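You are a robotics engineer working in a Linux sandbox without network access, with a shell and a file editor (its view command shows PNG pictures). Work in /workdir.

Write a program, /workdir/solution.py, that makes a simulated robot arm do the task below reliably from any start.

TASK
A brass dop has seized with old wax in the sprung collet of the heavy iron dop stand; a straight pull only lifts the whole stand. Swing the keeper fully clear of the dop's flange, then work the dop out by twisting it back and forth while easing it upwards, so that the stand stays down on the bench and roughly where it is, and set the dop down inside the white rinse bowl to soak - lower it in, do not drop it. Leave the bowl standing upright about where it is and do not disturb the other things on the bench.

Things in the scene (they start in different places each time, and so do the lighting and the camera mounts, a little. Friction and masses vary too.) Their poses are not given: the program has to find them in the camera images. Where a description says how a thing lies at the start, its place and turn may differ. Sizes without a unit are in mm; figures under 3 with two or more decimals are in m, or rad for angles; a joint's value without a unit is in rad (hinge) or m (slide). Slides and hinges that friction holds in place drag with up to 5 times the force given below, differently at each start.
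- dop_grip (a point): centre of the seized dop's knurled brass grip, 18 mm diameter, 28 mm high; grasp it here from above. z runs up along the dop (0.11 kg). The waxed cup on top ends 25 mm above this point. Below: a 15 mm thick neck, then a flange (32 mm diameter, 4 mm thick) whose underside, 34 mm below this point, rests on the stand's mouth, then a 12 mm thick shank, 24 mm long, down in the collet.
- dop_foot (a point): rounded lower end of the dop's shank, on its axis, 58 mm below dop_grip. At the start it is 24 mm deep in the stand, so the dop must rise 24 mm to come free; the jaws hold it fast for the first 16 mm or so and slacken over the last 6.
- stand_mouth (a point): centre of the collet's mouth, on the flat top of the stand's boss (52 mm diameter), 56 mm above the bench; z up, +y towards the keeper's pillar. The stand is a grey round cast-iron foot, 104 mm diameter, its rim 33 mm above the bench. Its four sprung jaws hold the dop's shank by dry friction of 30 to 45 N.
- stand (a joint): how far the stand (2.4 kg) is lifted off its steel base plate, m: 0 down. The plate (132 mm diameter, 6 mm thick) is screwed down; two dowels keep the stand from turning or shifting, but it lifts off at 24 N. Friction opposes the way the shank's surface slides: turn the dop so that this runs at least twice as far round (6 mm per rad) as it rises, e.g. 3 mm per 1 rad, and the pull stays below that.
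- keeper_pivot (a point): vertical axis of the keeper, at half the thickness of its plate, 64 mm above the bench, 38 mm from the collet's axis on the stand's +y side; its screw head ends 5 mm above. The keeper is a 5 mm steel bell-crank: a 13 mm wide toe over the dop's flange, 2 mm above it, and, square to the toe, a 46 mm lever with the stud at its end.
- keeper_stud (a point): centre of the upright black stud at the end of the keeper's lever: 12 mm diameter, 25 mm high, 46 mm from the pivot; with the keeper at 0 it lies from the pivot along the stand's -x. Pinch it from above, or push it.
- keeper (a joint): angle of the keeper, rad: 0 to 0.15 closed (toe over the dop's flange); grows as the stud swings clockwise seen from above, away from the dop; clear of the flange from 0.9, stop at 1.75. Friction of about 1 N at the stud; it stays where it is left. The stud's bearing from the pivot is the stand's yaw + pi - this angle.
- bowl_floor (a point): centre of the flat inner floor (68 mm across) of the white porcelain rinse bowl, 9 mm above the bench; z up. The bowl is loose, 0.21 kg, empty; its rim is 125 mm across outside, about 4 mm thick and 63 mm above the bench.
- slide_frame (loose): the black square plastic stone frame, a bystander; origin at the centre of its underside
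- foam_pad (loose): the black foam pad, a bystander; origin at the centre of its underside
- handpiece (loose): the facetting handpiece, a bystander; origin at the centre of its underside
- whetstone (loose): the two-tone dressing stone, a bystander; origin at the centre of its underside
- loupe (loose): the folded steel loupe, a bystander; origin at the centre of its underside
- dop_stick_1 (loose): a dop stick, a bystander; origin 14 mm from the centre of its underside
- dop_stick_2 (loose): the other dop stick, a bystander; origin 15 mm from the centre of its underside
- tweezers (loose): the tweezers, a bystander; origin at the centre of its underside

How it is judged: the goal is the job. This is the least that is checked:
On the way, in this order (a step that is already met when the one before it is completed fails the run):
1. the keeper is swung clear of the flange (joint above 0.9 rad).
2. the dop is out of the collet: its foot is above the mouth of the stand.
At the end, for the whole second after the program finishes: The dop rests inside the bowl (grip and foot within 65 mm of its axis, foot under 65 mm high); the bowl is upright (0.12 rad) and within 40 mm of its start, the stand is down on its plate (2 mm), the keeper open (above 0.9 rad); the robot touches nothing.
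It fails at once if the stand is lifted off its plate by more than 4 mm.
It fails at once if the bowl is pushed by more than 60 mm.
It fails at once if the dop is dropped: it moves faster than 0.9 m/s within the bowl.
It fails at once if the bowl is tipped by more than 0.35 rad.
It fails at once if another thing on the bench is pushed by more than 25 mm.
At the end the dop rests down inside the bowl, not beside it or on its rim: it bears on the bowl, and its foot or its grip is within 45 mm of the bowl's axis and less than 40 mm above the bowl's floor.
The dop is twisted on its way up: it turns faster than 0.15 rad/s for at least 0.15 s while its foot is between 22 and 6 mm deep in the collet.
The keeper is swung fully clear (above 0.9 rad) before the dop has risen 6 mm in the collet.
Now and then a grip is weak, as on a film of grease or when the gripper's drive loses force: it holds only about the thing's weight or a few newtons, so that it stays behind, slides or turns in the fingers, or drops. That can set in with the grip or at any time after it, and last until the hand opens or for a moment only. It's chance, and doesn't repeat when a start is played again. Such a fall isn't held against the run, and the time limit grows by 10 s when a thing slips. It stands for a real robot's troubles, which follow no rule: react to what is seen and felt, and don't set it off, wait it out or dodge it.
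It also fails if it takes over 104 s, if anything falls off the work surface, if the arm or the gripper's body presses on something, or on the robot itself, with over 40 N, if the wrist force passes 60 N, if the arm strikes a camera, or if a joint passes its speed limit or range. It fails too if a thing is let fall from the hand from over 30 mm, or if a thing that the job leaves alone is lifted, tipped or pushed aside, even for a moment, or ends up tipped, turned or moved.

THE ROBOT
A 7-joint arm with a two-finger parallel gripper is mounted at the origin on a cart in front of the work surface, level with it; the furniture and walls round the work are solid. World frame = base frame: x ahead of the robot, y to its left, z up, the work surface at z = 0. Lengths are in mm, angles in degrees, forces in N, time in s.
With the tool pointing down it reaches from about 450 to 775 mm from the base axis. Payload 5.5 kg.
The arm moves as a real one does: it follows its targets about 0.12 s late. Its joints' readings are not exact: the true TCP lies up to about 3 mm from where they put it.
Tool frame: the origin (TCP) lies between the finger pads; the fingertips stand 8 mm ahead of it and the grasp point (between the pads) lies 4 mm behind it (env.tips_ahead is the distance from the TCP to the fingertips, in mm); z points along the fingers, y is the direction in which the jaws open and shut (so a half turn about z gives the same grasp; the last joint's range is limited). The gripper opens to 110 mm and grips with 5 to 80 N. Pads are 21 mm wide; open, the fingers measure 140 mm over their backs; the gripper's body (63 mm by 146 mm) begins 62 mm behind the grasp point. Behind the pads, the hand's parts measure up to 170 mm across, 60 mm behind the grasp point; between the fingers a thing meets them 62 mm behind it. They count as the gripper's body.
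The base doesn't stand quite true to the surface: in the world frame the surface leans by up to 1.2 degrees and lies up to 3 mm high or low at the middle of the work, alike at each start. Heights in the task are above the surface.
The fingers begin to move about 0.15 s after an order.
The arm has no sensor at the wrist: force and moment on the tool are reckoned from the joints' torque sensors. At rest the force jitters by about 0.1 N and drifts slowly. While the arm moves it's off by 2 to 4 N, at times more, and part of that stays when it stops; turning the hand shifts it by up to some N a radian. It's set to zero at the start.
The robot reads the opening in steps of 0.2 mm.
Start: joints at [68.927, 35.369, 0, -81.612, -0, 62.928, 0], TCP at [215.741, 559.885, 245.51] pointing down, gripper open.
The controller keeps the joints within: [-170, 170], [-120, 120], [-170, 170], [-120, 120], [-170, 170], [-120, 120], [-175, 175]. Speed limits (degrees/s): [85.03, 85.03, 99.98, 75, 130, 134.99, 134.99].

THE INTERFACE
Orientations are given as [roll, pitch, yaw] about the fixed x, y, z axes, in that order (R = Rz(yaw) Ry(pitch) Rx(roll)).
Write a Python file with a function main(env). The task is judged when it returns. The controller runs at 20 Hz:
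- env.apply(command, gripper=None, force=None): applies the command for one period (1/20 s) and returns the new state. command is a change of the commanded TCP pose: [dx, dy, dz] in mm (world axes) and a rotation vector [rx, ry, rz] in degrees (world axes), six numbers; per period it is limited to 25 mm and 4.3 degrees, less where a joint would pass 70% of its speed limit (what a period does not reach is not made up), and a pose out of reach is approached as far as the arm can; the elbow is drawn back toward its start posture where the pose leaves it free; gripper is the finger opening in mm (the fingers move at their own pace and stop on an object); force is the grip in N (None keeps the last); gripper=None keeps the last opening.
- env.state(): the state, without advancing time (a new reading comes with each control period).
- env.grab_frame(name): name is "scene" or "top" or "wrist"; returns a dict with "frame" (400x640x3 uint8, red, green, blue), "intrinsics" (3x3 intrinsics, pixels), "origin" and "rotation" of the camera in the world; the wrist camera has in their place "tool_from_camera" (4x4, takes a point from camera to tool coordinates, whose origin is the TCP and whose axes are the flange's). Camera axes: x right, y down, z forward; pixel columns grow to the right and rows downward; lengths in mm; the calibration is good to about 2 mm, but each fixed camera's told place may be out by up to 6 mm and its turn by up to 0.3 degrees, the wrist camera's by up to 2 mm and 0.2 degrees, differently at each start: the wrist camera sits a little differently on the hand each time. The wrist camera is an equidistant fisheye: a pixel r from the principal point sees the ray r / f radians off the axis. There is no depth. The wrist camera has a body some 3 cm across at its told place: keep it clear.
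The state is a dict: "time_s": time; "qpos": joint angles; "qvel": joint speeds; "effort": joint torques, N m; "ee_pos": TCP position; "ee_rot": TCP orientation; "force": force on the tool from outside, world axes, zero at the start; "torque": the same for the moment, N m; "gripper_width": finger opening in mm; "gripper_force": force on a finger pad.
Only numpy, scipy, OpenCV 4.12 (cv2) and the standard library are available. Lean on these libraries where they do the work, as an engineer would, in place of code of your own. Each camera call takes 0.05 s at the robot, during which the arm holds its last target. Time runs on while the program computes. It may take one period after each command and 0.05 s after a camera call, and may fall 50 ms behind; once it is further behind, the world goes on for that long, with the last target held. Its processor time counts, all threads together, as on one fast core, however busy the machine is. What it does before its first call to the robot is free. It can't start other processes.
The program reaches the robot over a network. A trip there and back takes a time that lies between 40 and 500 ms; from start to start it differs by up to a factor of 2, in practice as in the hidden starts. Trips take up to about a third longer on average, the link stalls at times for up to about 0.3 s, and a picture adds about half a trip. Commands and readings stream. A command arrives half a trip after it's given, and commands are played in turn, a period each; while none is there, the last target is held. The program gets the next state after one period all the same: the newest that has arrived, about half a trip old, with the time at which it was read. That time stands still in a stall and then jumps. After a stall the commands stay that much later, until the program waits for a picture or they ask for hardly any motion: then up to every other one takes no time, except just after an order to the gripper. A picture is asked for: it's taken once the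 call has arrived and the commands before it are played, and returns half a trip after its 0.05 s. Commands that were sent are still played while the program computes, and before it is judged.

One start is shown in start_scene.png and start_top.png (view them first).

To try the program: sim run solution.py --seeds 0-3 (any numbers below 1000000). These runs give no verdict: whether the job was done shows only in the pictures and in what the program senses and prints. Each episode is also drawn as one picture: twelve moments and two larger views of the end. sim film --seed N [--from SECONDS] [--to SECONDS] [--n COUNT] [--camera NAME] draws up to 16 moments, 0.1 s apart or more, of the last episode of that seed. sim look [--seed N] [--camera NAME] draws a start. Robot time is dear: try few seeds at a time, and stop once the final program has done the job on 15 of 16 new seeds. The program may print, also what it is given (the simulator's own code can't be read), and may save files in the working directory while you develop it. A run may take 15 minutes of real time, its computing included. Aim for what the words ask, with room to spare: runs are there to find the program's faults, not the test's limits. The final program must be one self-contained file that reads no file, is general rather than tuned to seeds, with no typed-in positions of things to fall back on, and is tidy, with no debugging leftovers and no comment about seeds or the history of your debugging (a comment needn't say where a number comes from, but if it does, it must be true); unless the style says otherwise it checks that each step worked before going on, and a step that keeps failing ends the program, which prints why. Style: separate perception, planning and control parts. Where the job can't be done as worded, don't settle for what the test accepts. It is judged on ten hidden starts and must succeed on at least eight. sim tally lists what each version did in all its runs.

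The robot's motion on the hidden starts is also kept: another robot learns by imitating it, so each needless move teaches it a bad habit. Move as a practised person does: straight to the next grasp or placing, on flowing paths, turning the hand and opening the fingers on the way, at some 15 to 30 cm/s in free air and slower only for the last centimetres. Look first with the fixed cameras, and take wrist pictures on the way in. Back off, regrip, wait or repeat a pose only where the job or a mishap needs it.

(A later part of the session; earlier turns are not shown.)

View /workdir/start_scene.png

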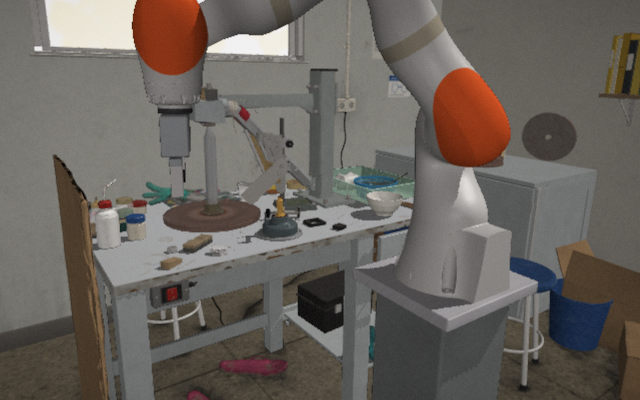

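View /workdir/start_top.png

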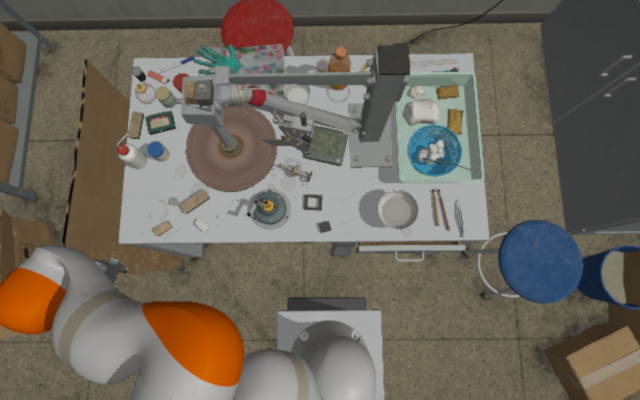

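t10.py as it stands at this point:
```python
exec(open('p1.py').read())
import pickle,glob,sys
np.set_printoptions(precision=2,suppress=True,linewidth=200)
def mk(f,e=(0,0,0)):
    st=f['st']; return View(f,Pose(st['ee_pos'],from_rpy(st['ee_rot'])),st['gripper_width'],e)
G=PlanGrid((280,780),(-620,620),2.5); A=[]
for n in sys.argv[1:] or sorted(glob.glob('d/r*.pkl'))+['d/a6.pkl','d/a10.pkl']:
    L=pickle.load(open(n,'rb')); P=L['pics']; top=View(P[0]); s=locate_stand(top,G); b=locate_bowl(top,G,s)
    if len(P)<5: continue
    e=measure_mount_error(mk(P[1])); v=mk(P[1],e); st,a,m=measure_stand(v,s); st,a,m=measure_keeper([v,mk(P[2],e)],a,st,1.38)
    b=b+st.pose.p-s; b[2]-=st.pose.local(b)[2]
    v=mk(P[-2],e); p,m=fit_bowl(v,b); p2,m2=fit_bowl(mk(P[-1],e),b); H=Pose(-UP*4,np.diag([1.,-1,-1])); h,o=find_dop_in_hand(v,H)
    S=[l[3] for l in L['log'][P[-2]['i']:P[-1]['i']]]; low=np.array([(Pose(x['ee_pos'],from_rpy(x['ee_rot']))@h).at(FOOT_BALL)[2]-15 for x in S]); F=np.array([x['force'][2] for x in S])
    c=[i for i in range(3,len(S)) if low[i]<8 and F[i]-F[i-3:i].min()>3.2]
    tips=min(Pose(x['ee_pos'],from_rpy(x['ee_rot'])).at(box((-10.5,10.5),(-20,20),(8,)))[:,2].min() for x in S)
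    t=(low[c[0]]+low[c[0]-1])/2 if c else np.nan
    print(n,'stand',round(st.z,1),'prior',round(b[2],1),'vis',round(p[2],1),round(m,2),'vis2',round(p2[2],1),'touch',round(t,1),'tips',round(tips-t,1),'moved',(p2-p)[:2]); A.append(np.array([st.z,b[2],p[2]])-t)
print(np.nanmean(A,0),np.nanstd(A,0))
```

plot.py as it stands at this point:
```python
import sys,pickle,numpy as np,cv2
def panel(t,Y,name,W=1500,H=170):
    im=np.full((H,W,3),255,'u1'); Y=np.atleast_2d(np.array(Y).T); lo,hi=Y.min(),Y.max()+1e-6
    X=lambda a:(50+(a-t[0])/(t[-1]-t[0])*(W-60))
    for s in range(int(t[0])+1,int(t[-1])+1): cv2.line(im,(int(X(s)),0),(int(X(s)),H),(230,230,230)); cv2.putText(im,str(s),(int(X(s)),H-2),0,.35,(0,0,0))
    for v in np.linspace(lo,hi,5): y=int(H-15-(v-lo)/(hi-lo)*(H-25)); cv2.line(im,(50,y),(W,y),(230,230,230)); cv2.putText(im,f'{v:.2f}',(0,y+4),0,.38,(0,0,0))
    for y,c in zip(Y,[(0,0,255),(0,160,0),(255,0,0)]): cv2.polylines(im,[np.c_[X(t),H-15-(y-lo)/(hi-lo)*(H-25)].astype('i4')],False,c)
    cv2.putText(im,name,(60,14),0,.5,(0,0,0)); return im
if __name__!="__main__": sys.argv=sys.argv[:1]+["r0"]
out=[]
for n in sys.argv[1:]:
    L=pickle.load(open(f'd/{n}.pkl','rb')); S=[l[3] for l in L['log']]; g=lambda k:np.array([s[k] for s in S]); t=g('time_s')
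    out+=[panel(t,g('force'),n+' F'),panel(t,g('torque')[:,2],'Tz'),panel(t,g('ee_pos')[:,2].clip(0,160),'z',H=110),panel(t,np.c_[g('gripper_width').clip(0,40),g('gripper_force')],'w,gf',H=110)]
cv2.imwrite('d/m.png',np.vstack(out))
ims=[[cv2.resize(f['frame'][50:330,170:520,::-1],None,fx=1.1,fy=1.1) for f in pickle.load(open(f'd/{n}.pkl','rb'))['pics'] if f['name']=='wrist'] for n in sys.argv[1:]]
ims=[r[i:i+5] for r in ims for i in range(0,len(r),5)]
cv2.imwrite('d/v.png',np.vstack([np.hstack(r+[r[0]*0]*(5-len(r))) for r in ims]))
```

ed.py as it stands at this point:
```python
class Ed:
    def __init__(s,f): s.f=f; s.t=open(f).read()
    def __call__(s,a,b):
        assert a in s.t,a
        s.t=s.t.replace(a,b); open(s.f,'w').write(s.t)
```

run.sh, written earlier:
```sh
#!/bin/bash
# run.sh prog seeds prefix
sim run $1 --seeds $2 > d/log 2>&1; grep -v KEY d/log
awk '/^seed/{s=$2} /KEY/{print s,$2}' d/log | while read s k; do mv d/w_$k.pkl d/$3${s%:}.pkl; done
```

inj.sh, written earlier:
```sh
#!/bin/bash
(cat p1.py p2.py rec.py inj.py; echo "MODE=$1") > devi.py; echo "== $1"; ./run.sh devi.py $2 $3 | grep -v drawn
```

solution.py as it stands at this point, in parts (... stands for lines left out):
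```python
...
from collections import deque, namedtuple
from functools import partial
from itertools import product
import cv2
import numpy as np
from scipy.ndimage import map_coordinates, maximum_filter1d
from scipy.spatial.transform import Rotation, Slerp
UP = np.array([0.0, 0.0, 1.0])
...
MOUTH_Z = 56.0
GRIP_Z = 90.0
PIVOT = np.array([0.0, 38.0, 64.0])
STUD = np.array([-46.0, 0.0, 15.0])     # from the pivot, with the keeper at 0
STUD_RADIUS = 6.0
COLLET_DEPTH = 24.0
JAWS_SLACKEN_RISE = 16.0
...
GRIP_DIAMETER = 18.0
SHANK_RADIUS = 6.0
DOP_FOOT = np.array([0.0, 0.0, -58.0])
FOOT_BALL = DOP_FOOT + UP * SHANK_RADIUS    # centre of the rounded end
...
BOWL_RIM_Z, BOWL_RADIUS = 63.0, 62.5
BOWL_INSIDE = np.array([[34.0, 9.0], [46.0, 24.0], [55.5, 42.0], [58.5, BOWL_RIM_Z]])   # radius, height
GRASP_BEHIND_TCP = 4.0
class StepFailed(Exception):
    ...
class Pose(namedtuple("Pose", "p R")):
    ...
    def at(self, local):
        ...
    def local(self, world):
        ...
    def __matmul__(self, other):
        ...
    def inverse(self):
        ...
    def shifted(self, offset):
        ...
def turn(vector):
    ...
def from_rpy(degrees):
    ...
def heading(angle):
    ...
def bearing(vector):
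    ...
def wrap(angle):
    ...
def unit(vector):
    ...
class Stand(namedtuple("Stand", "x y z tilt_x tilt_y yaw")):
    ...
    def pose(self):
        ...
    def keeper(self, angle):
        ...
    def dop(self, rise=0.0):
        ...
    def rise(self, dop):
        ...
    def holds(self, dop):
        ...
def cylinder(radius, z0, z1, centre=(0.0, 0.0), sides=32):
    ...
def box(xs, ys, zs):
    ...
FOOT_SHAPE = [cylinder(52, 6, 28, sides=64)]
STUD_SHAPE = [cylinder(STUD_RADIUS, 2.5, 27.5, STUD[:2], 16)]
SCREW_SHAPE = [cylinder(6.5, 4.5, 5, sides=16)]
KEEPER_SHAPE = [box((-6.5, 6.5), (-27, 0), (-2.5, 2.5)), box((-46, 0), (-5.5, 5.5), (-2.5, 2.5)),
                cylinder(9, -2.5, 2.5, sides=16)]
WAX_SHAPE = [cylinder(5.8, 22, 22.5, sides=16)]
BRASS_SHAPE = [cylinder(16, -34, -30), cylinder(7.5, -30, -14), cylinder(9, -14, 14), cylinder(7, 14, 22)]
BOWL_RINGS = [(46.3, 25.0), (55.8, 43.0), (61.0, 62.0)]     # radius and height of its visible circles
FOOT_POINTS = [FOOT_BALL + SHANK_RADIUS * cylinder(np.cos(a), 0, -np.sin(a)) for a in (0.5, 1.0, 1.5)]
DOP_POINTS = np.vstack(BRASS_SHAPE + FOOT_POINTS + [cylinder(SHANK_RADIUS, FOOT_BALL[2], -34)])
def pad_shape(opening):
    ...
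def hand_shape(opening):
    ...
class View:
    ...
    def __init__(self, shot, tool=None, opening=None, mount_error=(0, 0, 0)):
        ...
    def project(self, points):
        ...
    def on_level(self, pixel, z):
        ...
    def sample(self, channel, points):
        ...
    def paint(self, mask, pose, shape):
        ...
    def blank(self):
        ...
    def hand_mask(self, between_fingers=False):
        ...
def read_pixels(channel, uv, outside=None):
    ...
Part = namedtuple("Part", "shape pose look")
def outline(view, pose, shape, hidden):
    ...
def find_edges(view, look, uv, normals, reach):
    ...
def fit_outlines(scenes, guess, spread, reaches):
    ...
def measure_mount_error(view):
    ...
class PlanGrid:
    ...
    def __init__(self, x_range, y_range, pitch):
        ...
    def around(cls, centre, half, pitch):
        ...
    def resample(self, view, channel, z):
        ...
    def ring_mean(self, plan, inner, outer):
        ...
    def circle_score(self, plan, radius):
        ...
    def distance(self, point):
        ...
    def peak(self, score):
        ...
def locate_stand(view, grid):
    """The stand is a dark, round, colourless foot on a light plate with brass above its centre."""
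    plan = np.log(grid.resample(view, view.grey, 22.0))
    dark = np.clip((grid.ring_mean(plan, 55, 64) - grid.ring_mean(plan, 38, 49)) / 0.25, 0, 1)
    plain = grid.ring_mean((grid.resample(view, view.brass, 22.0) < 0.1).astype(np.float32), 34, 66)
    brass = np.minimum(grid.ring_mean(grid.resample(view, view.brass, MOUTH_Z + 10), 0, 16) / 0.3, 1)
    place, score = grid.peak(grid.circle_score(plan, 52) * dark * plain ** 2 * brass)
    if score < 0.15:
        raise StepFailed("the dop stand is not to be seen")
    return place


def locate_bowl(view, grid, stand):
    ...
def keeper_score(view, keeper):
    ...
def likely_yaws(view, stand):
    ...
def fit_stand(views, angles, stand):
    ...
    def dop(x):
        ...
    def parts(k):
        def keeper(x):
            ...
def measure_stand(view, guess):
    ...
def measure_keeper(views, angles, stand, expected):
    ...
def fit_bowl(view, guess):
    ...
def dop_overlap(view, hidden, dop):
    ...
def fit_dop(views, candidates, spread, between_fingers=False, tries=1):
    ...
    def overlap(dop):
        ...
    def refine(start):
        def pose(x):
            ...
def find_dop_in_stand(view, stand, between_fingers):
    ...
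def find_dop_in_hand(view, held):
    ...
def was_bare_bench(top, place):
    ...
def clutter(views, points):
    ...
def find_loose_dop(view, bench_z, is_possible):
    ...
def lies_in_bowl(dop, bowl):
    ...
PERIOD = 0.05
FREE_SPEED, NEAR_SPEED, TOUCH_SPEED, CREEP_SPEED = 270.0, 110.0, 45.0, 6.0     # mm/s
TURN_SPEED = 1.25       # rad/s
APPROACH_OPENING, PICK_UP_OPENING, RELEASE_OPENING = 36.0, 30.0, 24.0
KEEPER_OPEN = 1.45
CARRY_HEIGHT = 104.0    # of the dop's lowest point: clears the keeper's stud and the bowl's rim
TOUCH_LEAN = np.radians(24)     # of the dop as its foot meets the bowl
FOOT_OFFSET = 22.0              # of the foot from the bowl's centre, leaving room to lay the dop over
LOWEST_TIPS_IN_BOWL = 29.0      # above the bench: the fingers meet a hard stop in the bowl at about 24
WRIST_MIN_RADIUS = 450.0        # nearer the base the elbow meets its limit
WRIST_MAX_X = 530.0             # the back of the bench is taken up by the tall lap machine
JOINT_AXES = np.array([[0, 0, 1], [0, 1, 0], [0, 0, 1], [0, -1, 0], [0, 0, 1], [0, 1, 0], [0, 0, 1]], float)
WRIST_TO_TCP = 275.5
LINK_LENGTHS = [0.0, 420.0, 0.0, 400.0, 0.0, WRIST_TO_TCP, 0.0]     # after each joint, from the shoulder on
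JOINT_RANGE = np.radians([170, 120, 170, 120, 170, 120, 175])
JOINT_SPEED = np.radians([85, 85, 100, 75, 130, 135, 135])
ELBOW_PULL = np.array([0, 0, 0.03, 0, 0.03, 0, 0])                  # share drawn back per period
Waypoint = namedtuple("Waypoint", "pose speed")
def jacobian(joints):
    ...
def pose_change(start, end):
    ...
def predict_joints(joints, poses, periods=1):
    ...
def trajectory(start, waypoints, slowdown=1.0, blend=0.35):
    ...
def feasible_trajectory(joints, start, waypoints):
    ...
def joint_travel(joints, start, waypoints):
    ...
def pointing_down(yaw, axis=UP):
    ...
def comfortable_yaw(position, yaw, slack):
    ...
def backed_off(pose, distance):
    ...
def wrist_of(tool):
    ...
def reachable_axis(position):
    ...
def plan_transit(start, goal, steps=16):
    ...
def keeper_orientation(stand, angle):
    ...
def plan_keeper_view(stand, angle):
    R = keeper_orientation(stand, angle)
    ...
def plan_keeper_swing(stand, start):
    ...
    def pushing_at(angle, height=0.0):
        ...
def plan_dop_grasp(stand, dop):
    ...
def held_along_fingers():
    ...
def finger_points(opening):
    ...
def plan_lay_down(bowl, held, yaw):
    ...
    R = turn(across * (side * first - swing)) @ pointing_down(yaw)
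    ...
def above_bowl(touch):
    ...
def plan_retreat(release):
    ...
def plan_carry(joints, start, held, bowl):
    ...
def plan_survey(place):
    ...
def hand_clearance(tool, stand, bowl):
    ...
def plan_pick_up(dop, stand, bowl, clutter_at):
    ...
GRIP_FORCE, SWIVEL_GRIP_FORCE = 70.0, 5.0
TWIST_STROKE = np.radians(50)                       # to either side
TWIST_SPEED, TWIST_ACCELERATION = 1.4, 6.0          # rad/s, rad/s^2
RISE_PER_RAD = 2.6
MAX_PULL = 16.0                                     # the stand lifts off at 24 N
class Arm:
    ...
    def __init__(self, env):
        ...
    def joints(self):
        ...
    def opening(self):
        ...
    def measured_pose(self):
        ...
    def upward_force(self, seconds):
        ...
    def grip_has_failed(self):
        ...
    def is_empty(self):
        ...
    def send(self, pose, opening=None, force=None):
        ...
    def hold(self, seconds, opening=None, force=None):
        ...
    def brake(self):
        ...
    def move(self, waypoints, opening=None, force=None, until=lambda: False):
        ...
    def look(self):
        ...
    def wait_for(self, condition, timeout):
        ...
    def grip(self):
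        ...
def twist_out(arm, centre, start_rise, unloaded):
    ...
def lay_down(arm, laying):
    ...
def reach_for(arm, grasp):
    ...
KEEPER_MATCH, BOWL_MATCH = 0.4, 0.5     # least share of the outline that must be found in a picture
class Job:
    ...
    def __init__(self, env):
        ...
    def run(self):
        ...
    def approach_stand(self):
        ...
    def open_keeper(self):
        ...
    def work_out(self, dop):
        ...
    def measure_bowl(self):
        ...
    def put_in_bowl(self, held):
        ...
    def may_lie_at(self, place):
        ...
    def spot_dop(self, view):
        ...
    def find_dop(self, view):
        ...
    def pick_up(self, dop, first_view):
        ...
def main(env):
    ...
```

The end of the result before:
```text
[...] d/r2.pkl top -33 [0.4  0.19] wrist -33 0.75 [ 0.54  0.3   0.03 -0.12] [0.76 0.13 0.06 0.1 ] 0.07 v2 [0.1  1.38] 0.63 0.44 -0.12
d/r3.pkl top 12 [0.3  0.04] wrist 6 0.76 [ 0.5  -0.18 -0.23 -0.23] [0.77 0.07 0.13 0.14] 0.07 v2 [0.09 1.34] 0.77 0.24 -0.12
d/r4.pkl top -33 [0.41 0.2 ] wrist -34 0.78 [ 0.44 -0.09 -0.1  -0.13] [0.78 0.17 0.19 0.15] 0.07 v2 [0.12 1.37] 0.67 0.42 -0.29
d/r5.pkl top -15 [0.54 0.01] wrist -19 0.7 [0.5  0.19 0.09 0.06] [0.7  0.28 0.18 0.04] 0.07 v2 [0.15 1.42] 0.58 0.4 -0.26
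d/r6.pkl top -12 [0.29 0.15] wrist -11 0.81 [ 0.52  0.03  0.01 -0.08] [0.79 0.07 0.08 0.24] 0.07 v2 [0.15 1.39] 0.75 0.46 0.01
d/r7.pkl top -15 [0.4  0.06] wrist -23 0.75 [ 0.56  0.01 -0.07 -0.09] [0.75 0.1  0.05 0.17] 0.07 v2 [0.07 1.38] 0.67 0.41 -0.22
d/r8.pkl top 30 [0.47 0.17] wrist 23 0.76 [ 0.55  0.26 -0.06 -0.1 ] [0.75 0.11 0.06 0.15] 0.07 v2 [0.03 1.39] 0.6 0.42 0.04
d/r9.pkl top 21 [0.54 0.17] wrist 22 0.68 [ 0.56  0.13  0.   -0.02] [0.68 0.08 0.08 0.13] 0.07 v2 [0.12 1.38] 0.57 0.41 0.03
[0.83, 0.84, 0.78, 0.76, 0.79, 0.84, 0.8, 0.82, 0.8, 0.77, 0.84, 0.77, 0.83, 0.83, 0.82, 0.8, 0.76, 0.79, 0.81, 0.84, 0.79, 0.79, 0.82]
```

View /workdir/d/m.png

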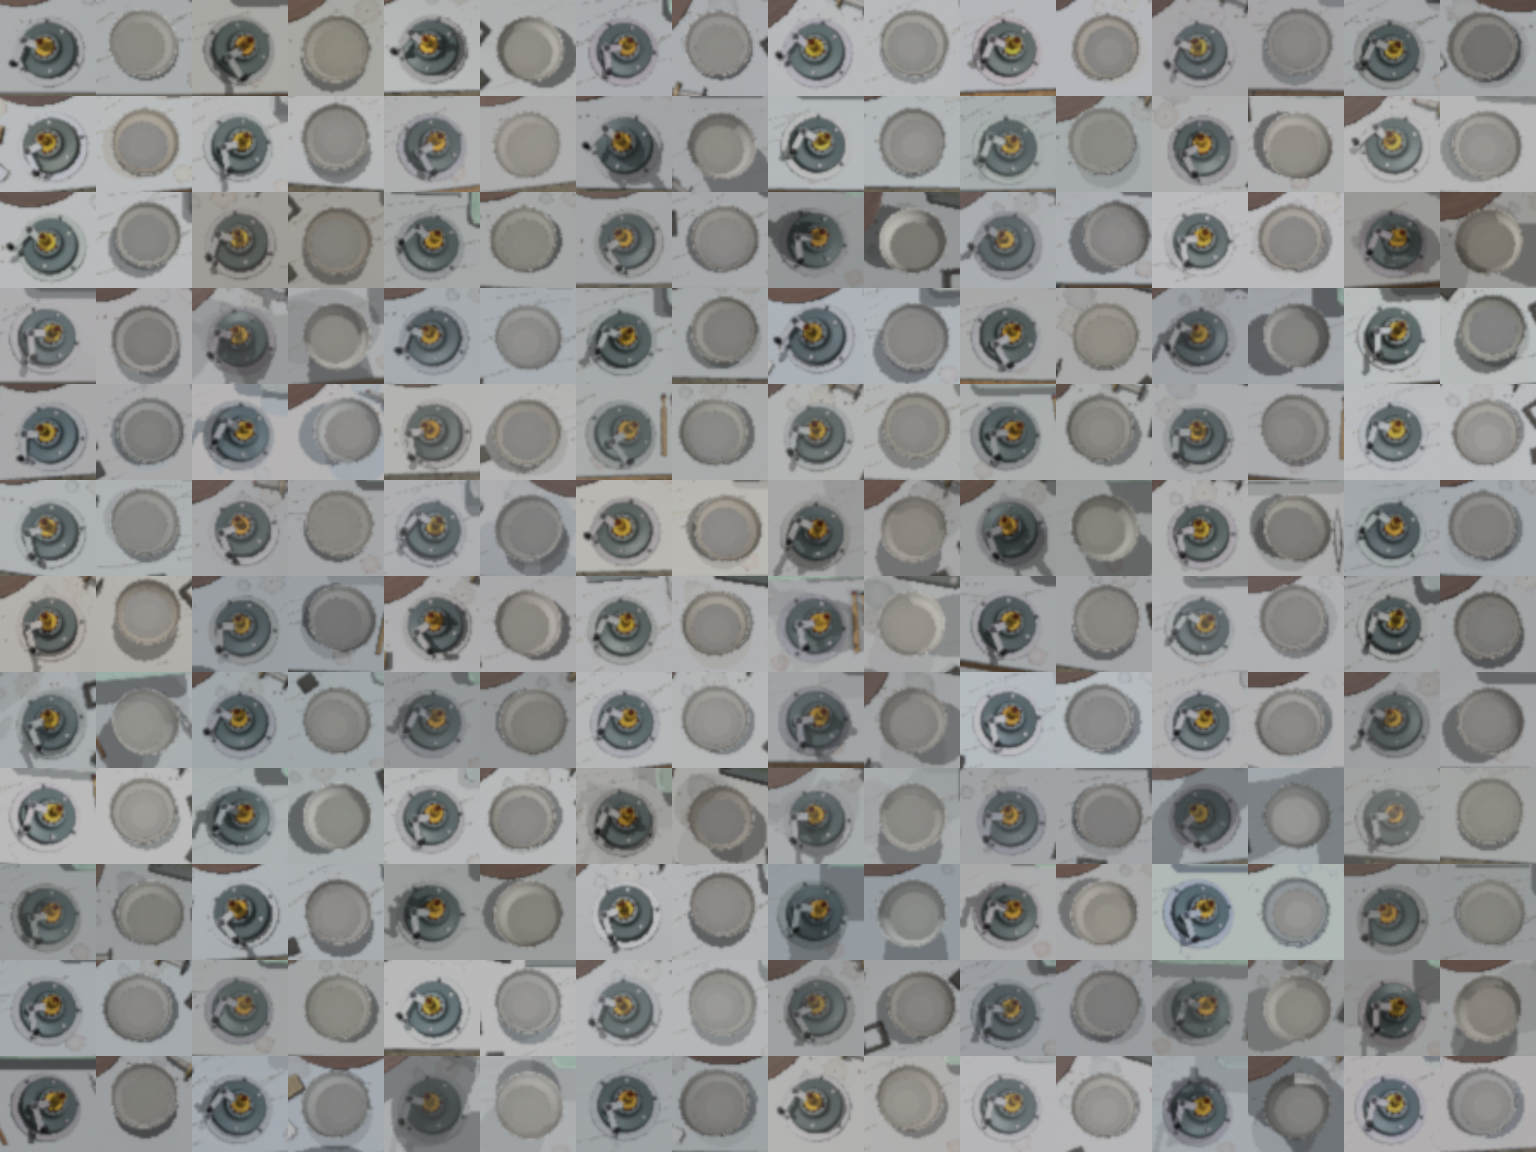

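```bash
cd /workdir; sed -i 's/if score < 0.15:/if score < 0.25:/' p1.py; cat p1.py p2.py > solution.py; cat solution.py rec.py > dev.py; ./run.sh dev.py 71,73,90 r | grep -v drawn; python3 t10.py d/r71.pkl d/r73.pkl d/r90.pkl d/r15.pkl d/r18.pkl; python3 plot.py r71 r73 r90
```

View /workdir/d/m.png

```text
seed 71: ran (22.46 s, 0.28 s of it while the program computed)
  peaks (forces smoothed over 0.04 s; joint_speed as a share of its limit): {'wrist_N': 16.29, 'joint_speed': 0.52}
  printed:
    3.7 measure_stand [ 437.12 -133.83   -0.95   -0.2    -0.     14.94] 0.07 0.73
    7.6 measure_keeper [ 437.21 -133.59   -1.25   -0.18   -0.01   15.56] 0.08 1.39 0.61
    15.8 twist_out True
    17.9 fit_bowl [449.   127.8   -2.55] 0.98
    17.9 find_dop_in_hand P[-0.  -0.4 -4.3] z[-0.01 -0.   -1.  ] 0.83
    21.1 find_dop_in_stand P[ 437.2 -133.2  130.8] z[-0.  0.  1.] 0.0
    21.1 find_loose_dop P[455.3 106.1  14.4] z[ 0.19 -0.95  0.24]
    The dop lies in the rinse bowl.
seed 73: ran (21.83 s, 0.34 s of it while the program computed)
  peaks (forces smoothed over 0.04 s; joint_speed as a share of its limit): {'wrist_N': 15.52, 'joint_speed': 0.5}
  printed:
    2.2 measure_stand [447.15 288.83  -2.06   0.29   0.35  38.72] 0.04 0.84
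    6.0 measure_keeper [446.73 289.17  -1.83   0.28   0.32  38.79] 0.02 1.39 0.73
    14.3 twist_out True
    17.2 fit_bowl [ 463.17 -136.8    -1.61] 0.95
    17.2 find_dop_in_hand P[ 0.1 -0.2 -4.7] z[-0.02  0.   -1.  ] 0.83
    20.4 find_dop_in_stand P[447.5 288.5 130.2] z[ 0.01 -0.    1.  ] 0.0
    20.4 find_loose_dop P[ 469.4 -117.7    9.5] z[ 0.15  0.99 -0.03]
    The dop lies in the rinse bowl.
seed 90: ran (22.3 s, 0.4 s of it while the program computed)
  peaks (forces smoothed over 0.04 s; joint_speed as a share of its limit): {'wrist_N': 15.21, 'joint_speed': 0.49}
  printed:
    2.8 measure_stand [477.21 150.29  -2.45   0.19  -0.06  -6.92] 0.11 0.85
    6.7 measure_keeper [477.3  150.62  -2.33   0.07  -0.16  -6.79] 0.09 1.37 0.64
    15.0 twist_out True
    17.6 fit_bowl [ 468.24 -181.39   -1.3 ] 0.88
    17.6 find_dop_in_hand P[ 0.1 -0.4 -4.8] z[-0.02  0.   -1.  ] 0.84
    20.8 find_dop_in_stand P[476.9 150.5 129.7] z[-0. -0.  1.] 0.0
    20.8 find_loose_dop P[ 473.8 -161.     9.7] z[ 0.14  0.99 -0.05]
    The dop lies in the rinse bowl.
3 run
d/r71.pkl stand -1.2 prior -2.1 vis -2.6 0.99 vis2 -2.7 touch -2.5 tips 28.9 moved [ 0.48 -0.64]
d/r73.pkl stand -1.8 prior -4.0 vis -1.9 0.96 vis2 -1.8 touch -1.5 tips 28.9 moved [-0.54  0.46]
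d/r90.pkl stand -2.3 prior -2.7 vis -1.3 0.88 vis2 -2.0 touch -1.2 tips 28.9 moved [-0.53  0.26]
d/r15.pkl stand -2.0 prior -3.6 vis -1.8 1.0 vis2 -1.9 touch -1.3 tips 28.6 moved [-0.38  0.3 ]
d/r18.pkl stand -0.8 prior -1.8 vis -2.4 0.98 vis2 -2.4 touch -1.9 tips 28.6 moved [ 0.4  -0.16]
[ 0.04 -1.16 -0.33] [0.95 1.2  0.16]
```

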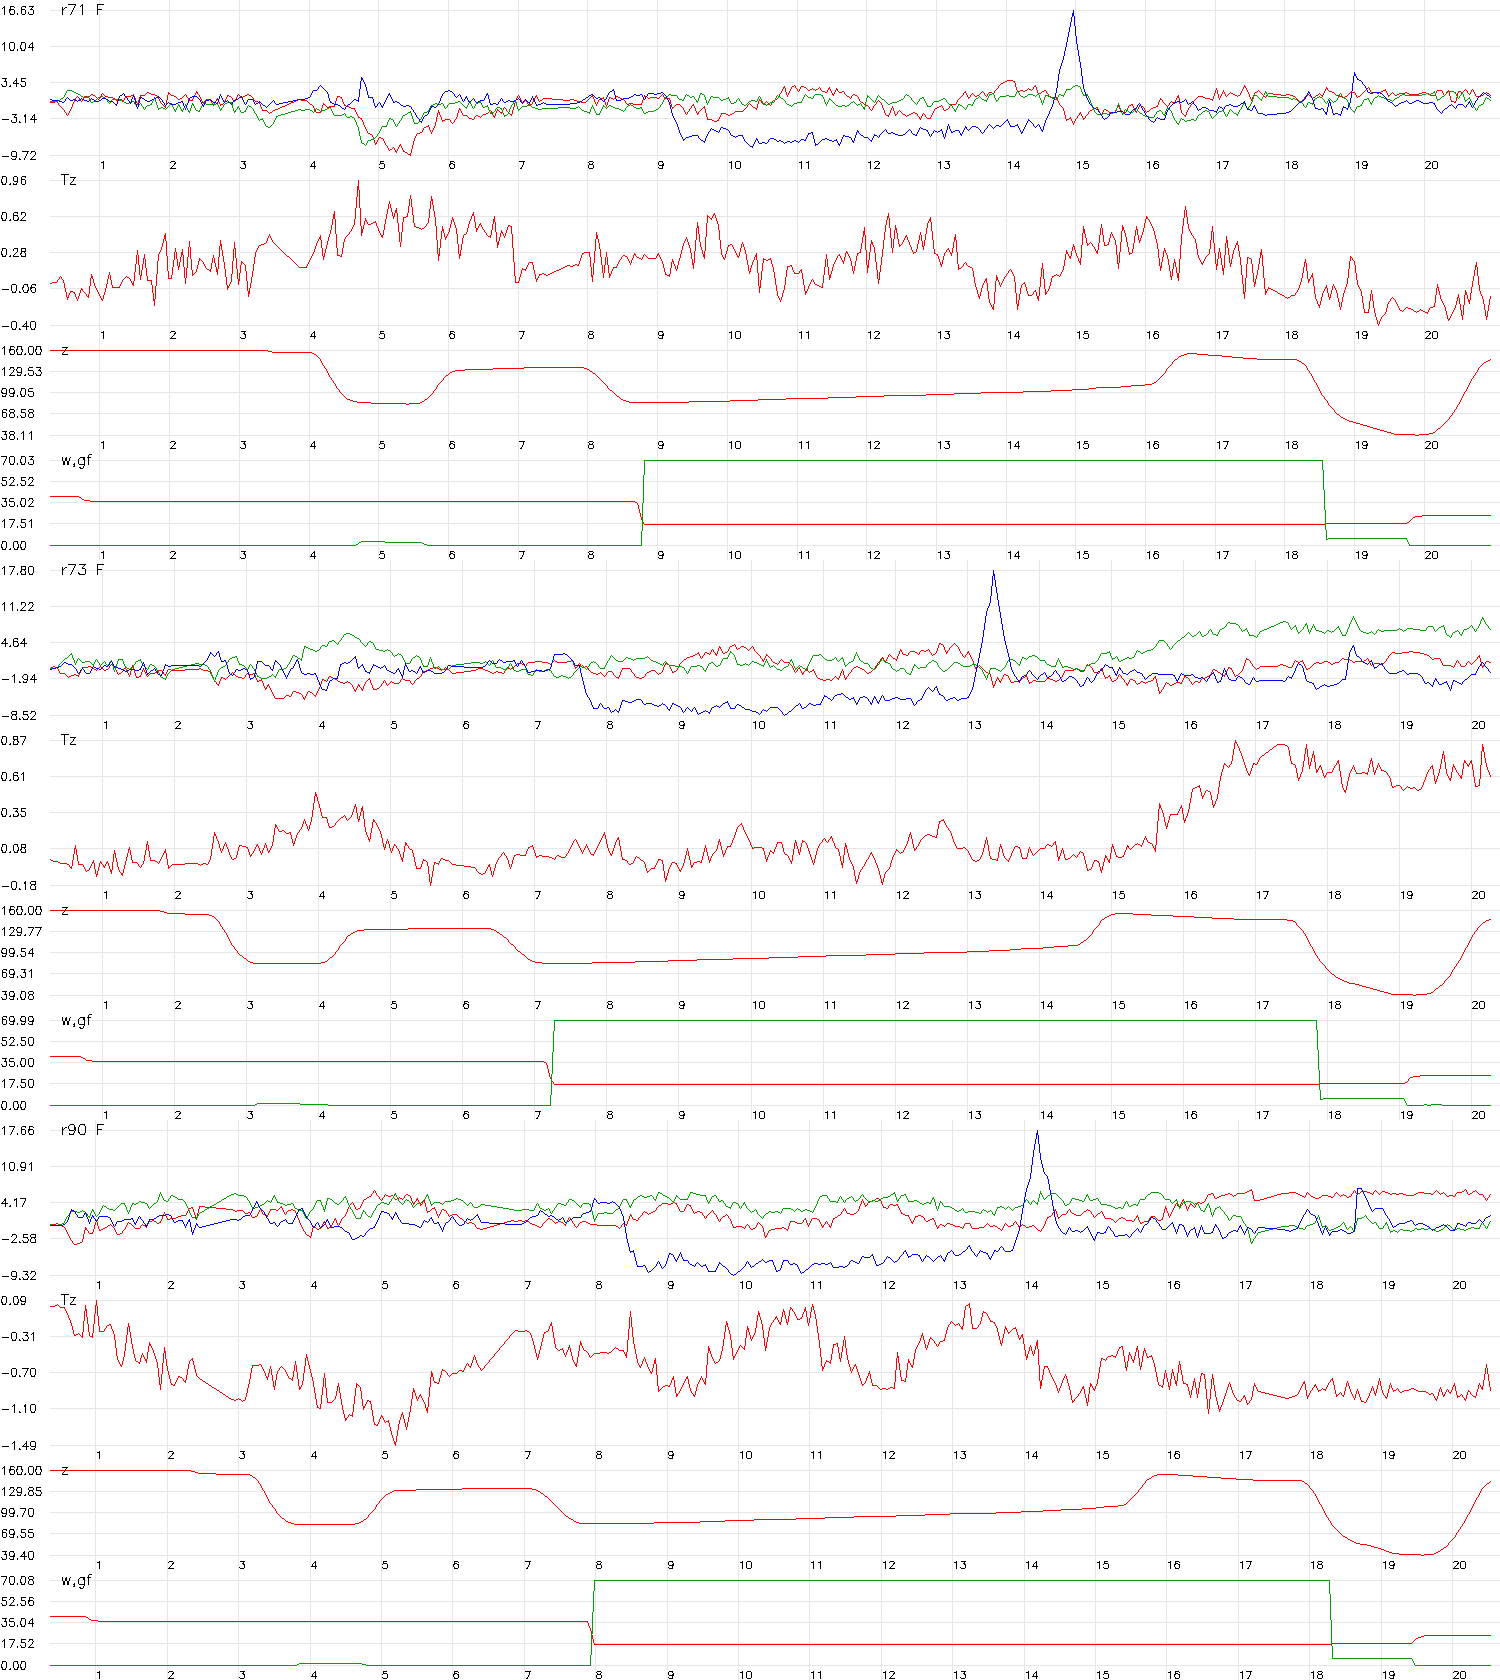

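```bash
cd /workdir; python3 - <<'E'
from ed import Ed
r=Ed('p2.py')
r('''        for _ in range(4):
            if not arm.grip():
                return None
''','''        gripped = arm.grip()
        for _ in range(4):
            if not gripped:
                return None
''')
r('''            print("The dop slipped in the fingers; gripping it again.")
            arm.hold(0.25, RELEASE_OPENING)
            arm.move([Waypoint(Pose(plan_dop_grasp(self.stand, dop).p, arm.target.R), NEAR_SPEED)])
''','''            grasp = Pose(plan_dop_grasp(self.stand, dop).p, arm.target.R)
            if np.linalg.norm(grasp.p - view.tool.p) > 2 or arm.grip_has_failed():
                print("The dop slipped in the fingers; gripping it again.")
                arm.hold(0.25, RELEASE_OPENING)
                arm.move([Waypoint(grasp, NEAR_SPEED)])
                gripped = arm.grip()
''')
E
cat p1.py p2.py > solution.py; ./inj.sh "('weak',2.5,99)" 14 a; sim run solution.py --seeds 1000-1007
```

```text
== ('weak',2.5,99)
seed 14: ran (23.91 s, 0.27 s of it while the program computed)
  peaks (forces smoothed over 0.04 s; joint_speed as a share of its limit): {'wrist_N': 20.27, 'joint_speed': 0.55}
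  printed:
    3.0 measure_stand [486.52  56.21  -2.11   0.21   0.12  32.  ] 0.09 0.87
    6.9 measure_keeper [486.43  56.57  -2.03   0.16   0.08  32.59] 0.09 1.39 0.71
    11.1 twist_out False
    11.4 find_dop_in_stand P[486.6  56.3  96. ] z[ 0.01 -0.    1.  ] 0.84
    The dop slipped in the fingers; gripping it again.
    17.0 twist_out True
    19.4 fit_bowl [ 446.78 -238.69   -1.42] 0.95
    19.4 find_dop_in_hand P[-0.1 -0.2 -3. ] z[-0.01 -0.   -1.  ] 0.86
    22.6 find_dop_in_stand P[486.6  56.2 130. ] z[ 0. -0.  1.] 0.0
    22.6 find_loose_dop P[ 451.3 -258.6   10. ] z[ 0.21 -0.98 -0.05]
    The dop lies in the rinse bowl.
1 run
seed 1000: ran (23.31 s, 0.27 s of it while the program computed)
  peaks (forces smoothed over 0.04 s; joint_speed as a share of its limit): {'wrist_N': 15.55, 'joint_speed': 0.49}
  printed:
    The dop lies in the rinse bowl.
seed 1001: ran (22.29 s, 0.23 s of it while the program computed)
  peaks (forces smoothed over 0.04 s; joint_speed as a share of its limit): {'wrist_N': 16.4, 'joint_speed': 0.58}
  printed:
    The dop lies in the rinse bowl.
seed 1002: ran (23.14 s, 0.23 s of it while the program computed)
  peaks (forces smoothed over 0.04 s; joint_speed as a share of its limit): {'wrist_N': 15.29, 'joint_speed': 0.49}
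  printed:
    The dop lies in the rinse bowl.
seed 1003: ran (21.99 s, 0.23 s of it while the program computed)
  peaks (forces smoothed over 0.04 s; joint_speed as a share of its limit): {'wrist_N': 16.03, 'joint_speed': 0.49}
  printed:
    The dop lies in the rinse bowl.
seed 1004: ran (21.66 s, 0.16 s of it while the program computed)
  peaks (forces smoothed over 0.04 s; joint_speed as a share of its limit): {'wrist_N': 15.32, 'joint_speed': 0.5}
  printed:
    The dop lies in the rinse bowl.
seed 1005: ran (21.79 s, 0.32 s of it while the program computed)
  peaks (forces smoothed over 0.04 s; joint_speed as a share of its limit): {'wrist_N': 14.38, 'joint_speed': 0.5}
  printed:
    The dop lies in the rinse bowl.
seed 1006: ran (22.45 s, 0.29 s of it while the program computed)
  peaks (forces smoothed over 0.04 s; joint_speed as a share of its limit): {'wrist_N': 15.77, 'joint_speed': 0.49}
  printed:
    The dop lies in the rinse bowl.
seed 1007: ran (22.82 s, 0.23 s of it while the program computed)
  peaks (forces smoothed over 0.04 s; joint_speed as a share of its limit): {'wrist_N': 14.94, 'joint_speed': 0.49}
  printed:
    The dop lies in the rinse bowl.
seed 1000 drawn, picture: /workdir/pics/film_68_1000.png
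seed 1001 drawn, picture: /workdir/pics/film_68_1001.png
seed 1002 drawn, picture: /workdir/pics/film_68_1002.png
seed 1003 drawn, picture: /workdir/pics/film_68_1003.png
seed 1004 drawn, picture: /workdir/pics/film_68_1004.png
seed 1005 drawn, picture: /workdir/pics/film_68_1005.png
seed 1006 drawn, picture: /workdir/pics/film_68_1006.png
seed 1007 drawn, picture: /workdir/pics/film_68_1007.png
8 run
```

```bash
cd /workdir; sim run solution.py --seeds 1008-1015 | grep -v drawn; python3 - <<'E'
import cv2,numpy as np,glob
T=[]
for s in range(1000,1016):
    a=cv2.imread(sorted(glob.glob(f'pics/film_*_{s}.png'))[-1]); w=a[675:,:600]; t=a[675:,600:]
    T.append(np.hstack([cv2.resize(w[110:290,215:395],(230,230)),cv2.resize(t[170:300,120:470],(410,230))]))
cv2.imwrite('d/m.png',np.vstack([np.hstack((T+[T[0]*0]*2)[i:i+3]) for i in range(0,18,3)]))
E
sim tally solution.py | tail -8
```

View /workdir/d/m.png

View /workdir/pics/film_68_1001.png

```text
seed 1008: ran (22.56 s, 0.17 s of it while the program computed)
  peaks (forces smoothed over 0.04 s; joint_speed as a share of its limit): {'wrist_N': 15.74, 'joint_speed': 0.5}
  printed:
    The dop lies in the rinse bowl.
seed 1009: ran (21.4 s, 0.3 s of it while the program computed)
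  peaks (forces smoothed over 0.04 s; joint_speed as a share of its limit): {'wrist_N': 15.67, 'joint_speed': 0.49}
  printed:
    The dop lies in the rinse bowl.
seed 1010: ran (22.32 s, 0.22 s of it while the program computed)
  peaks (forces smoothed over 0.04 s; joint_speed as a share of its limit): {'wrist_N': 15.98, 'joint_speed': 0.5}
  printed:
    The dop lies in the rinse bowl.
seed 1011: ran (23.73 s, 0.28 s of it while the program computed)
  peaks (forces smoothed over 0.04 s; joint_speed as a share of its limit): {'wrist_N': 15.84, 'joint_speed': 0.49}
  printed:
    The dop lies in the rinse bowl.
seed 1012: ran (21.77 s, 0.16 s of it while the program computed)
  peaks (forces smoothed over 0.04 s; joint_speed as a share of its limit): {'wrist_N': 15.35, 'joint_speed': 0.5}
  printed:
    The dop lies in the rinse bowl.
seed 1013: ran (21.4 s, 0.3 s of it while the program computed)
  peaks (forces smoothed over 0.04 s; joint_speed as a share of its limit): {'wrist_N': 15.43, 'joint_speed': 0.49}
  printed:
    The dop lies in the rinse bowl.
seed 1014: ran (24.12 s, 0.25 s of it while the program computed)
  peaks (forces smoothed over 0.04 s; joint_speed as a share of its limit): {'wrist_N': 16.14, 'joint_speed': 0.5}
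  printed:
    The dop lies in the rinse bowl.
seed 1015: ran (23.05 s, 0.22 s of it while the program computed)
  peaks (forces smoothed over 0.04 s; joint_speed as a share of its limit): {'wrist_N': 16.03, 'joint_speed': 0.5}
  printed:
    The dop lies in the rinse bowl.
8 run
version 14, devi.py: 1 runs, on seeds 8; peak wrist force 38 N, highest fall 68 mm, largest shift of a thing to be left alone 31 mm
version 15, devi.py: 1 runs, on seeds 0; peak wrist force 16 N, highest fall 70 mm, largest shift of a thing to be left alone 6 mm
version 16, devi.py: 1 runs, on seeds 13; peak wrist force 16 N, highest fall 60 mm, largest shift of a thing to be left alone 0 mm
version 17, devi.py: 1 runs, on seeds 16; peak wrist force 14 N, highest fall 25 mm, largest shift of a thing to be left alone 7 mm
version 18, dev.py: 2 runs, on seeds 15,18; peak wrist force 15 N, highest fall 0 mm, largest shift of a thing to be left alone 0 mm
version 19, dev.py: 3 runs, on seeds 71,73,90; peak wrist force 16 N, highest fall 0 mm, largest shift of a thing to be left alone 1 mm
version 20, devi.py: 1 runs, on seeds 14; peak wrist force 20 N, highest fall 0 mm, largest shift of a thing to be left alone 0 mm
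version 21, solution.py as it stands: 16 runs, on seeds 1000-1015; peak wrist force 16 N, highest fall 0 mm, largest shift of a thing to be left alone 2 mm
```

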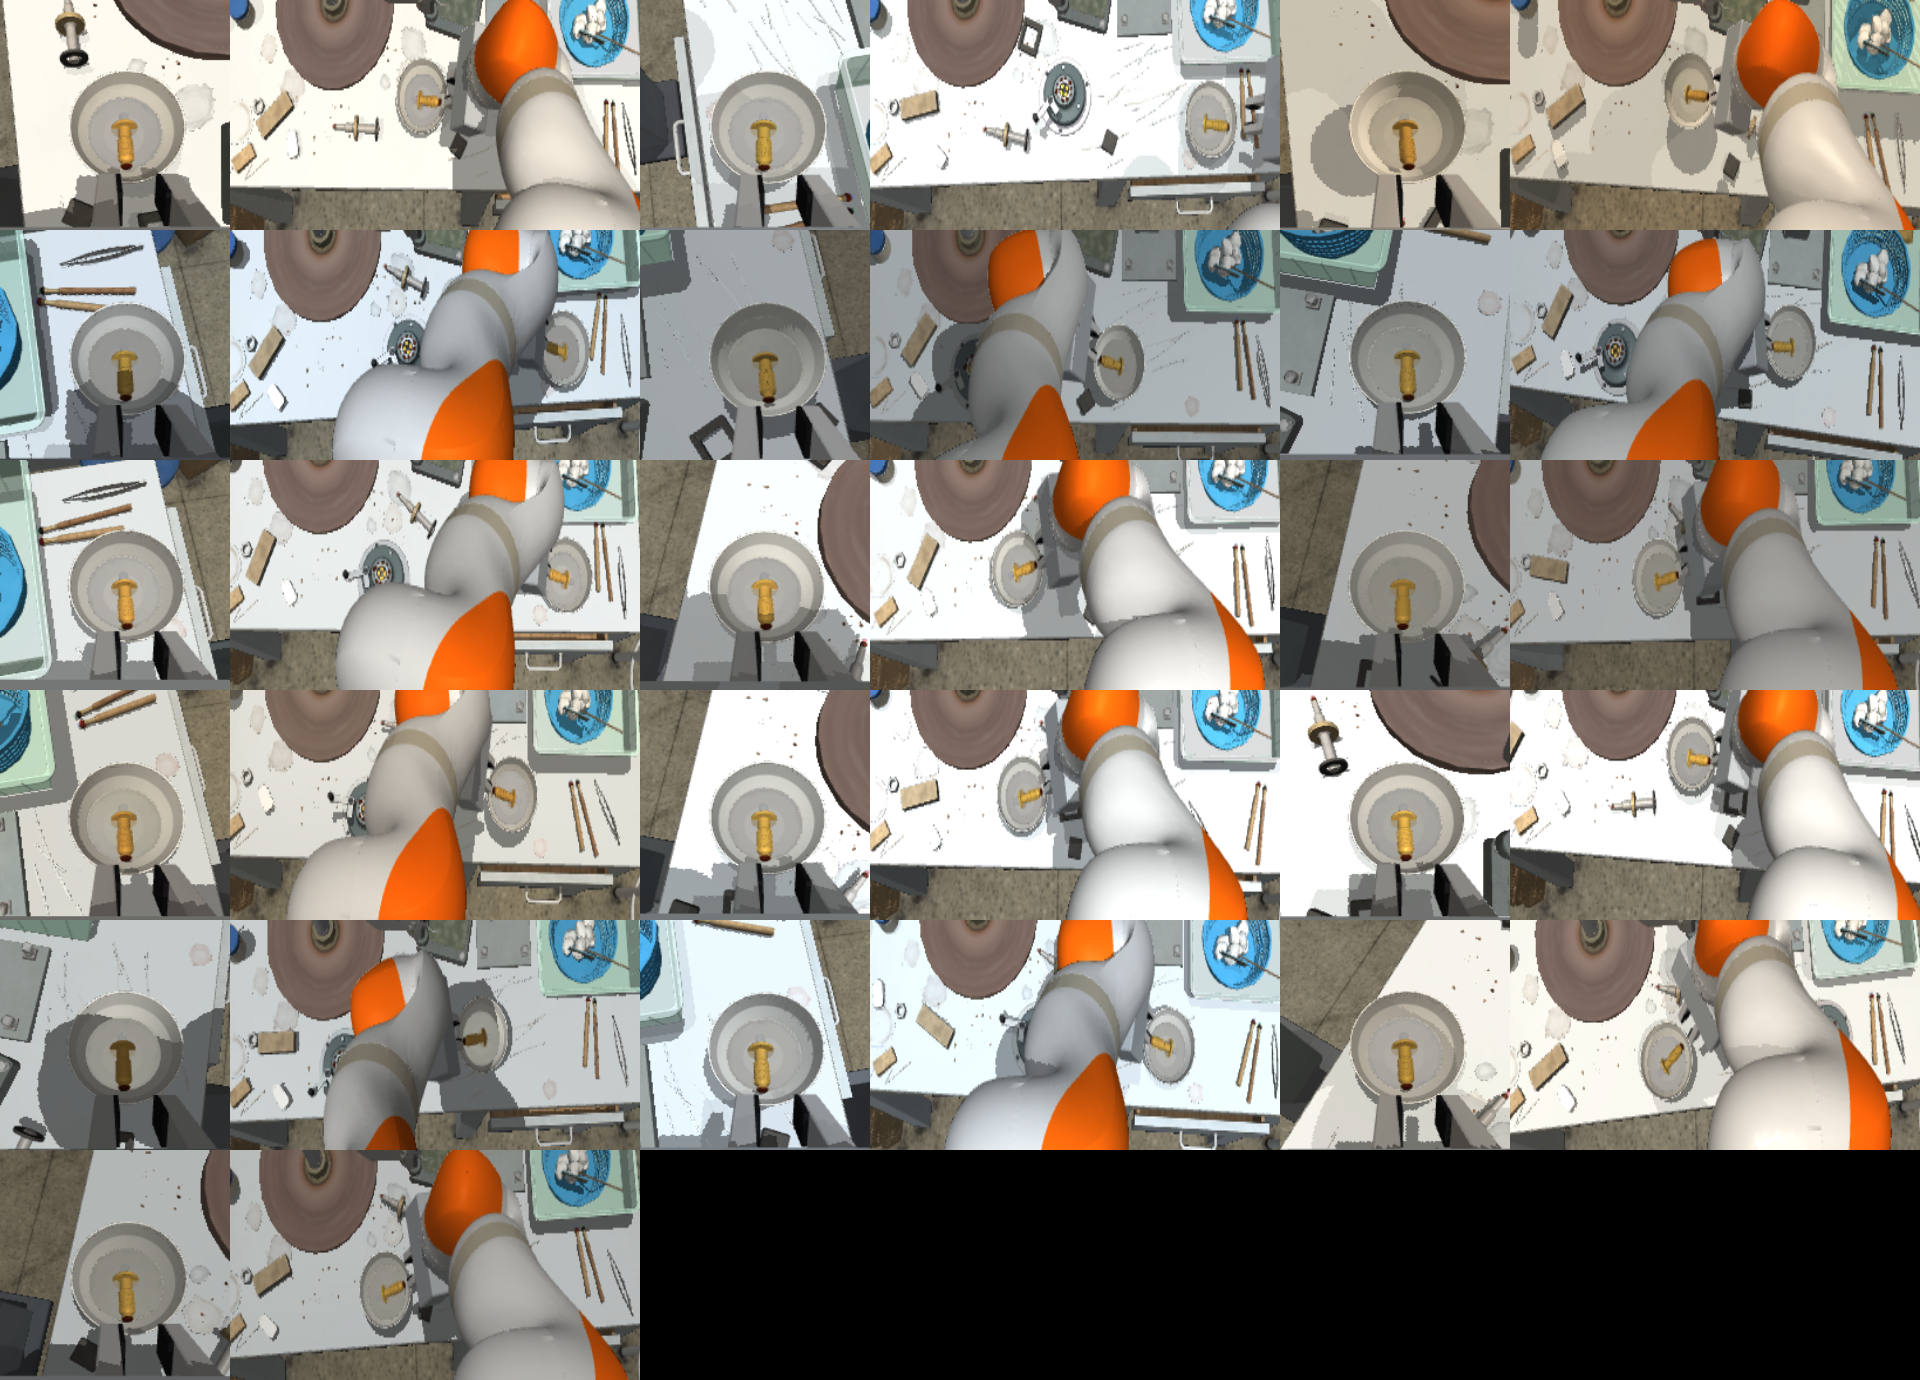

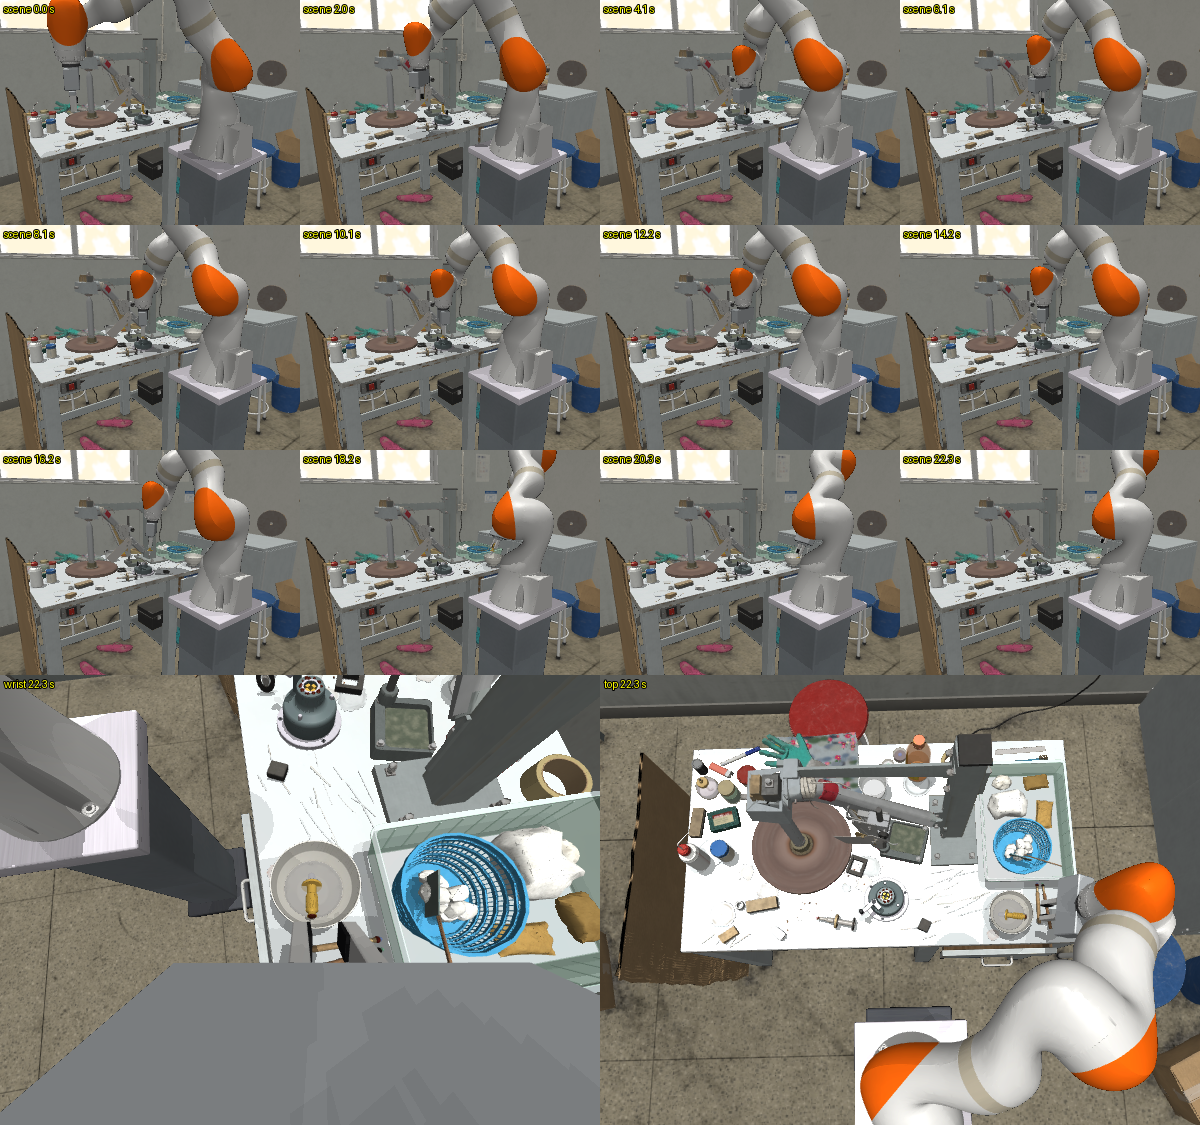

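```bash
cd /workdir; sim tally | cut -c1-190; grep -n -i "seed\|pickle\|open(\|debug\|print(" solution.py; awk 'length>120' solution.py | wc -l; python3 - <<'E'
import ast,re
s=open('solution.py').read(); t=ast.parse(s)
names=[n.name for n in ast.walk(t) if isinstance(n,(ast.FunctionDef,ast.ClassDef))]+[x.id for n in t.body if isinstance(n,ast.Assign) for g in n.targets for x in ast.walk(g) if isinstance(x,ast.Name)]
print('unused:',[n for n in names if len(re.findall(r'\b'+n+r'\b',s))<2])
E
```

```text
versions 1-9: 44 runs
version 10, devi.py: 1 runs, on seeds 10; peak wrist force 16 N, highest fall 0 mm, largest shift of a thing to be left alone 0 mm
version 11, devi.py: 2 runs, on seeds 0,9; peak wrist force 66 N, highest fall 82 mm, largest shift of a thing to be left alone 2 mm
version 12, devi.py: 2 runs, on seeds 0,9; peak wrist force 20 N, highest fall 82 mm, largest shift of a thing to be left alone 36 mm
version 13, devi.py: 1 runs, on seeds 3; peak wrist force 15 N, highest fall 55 mm, largest shift of a thing to be left alone 0 mm
version 14, devi.py: 1 runs, on seeds 8; peak wrist force 38 N, highest fall 68 mm, largest shift of a thing to be left alone 31 mm
version 15, devi.py: 1 runs, on seeds 0; peak wrist force 16 N, highest fall 70 mm, largest shift of a thing to be left alone 6 mm
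version 16, devi.py: 1 runs, on seeds 13; peak wrist force 16 N, highest fall 60 mm, largest shift of a thing to be left alone 0 mm
version 17, devi.py: 1 runs, on seeds 16; peak wrist force 14 N, highest fall 25 mm, largest shift of a thing to be left alone 7 mm
version 18, dev.py: 2 runs, on seeds 15,18; peak wrist force 15 N, highest fall 0 mm, largest shift of a thing to be left alone 0 mm
version 19, dev.py: 3 runs, on seeds 71,73,90; peak wrist force 16 N, highest fall 0 mm, largest shift of a thing to be left alone 1 mm
version 20, devi.py: 1 runs, on seeds 14; peak wrist force 20 N, highest fall 0 mm, largest shift of a thing to be left alone 0 mm
version 21, solution.py as it stands: 16 runs, on seeds 1000-1015; peak wrist force 16 N, highest fall 0 mm, largest shift of a thing to be left alone 2 mm
955:                print("The dop lies in the rinse bowl.")
957:            print("The dop is not in the bowl; going for it again.")
1009:                print("The dop slipped in the fingers; gripping it again.")
1091:        print("Stopped:", failure)
0
unused: ['main', '__matmul__']
```

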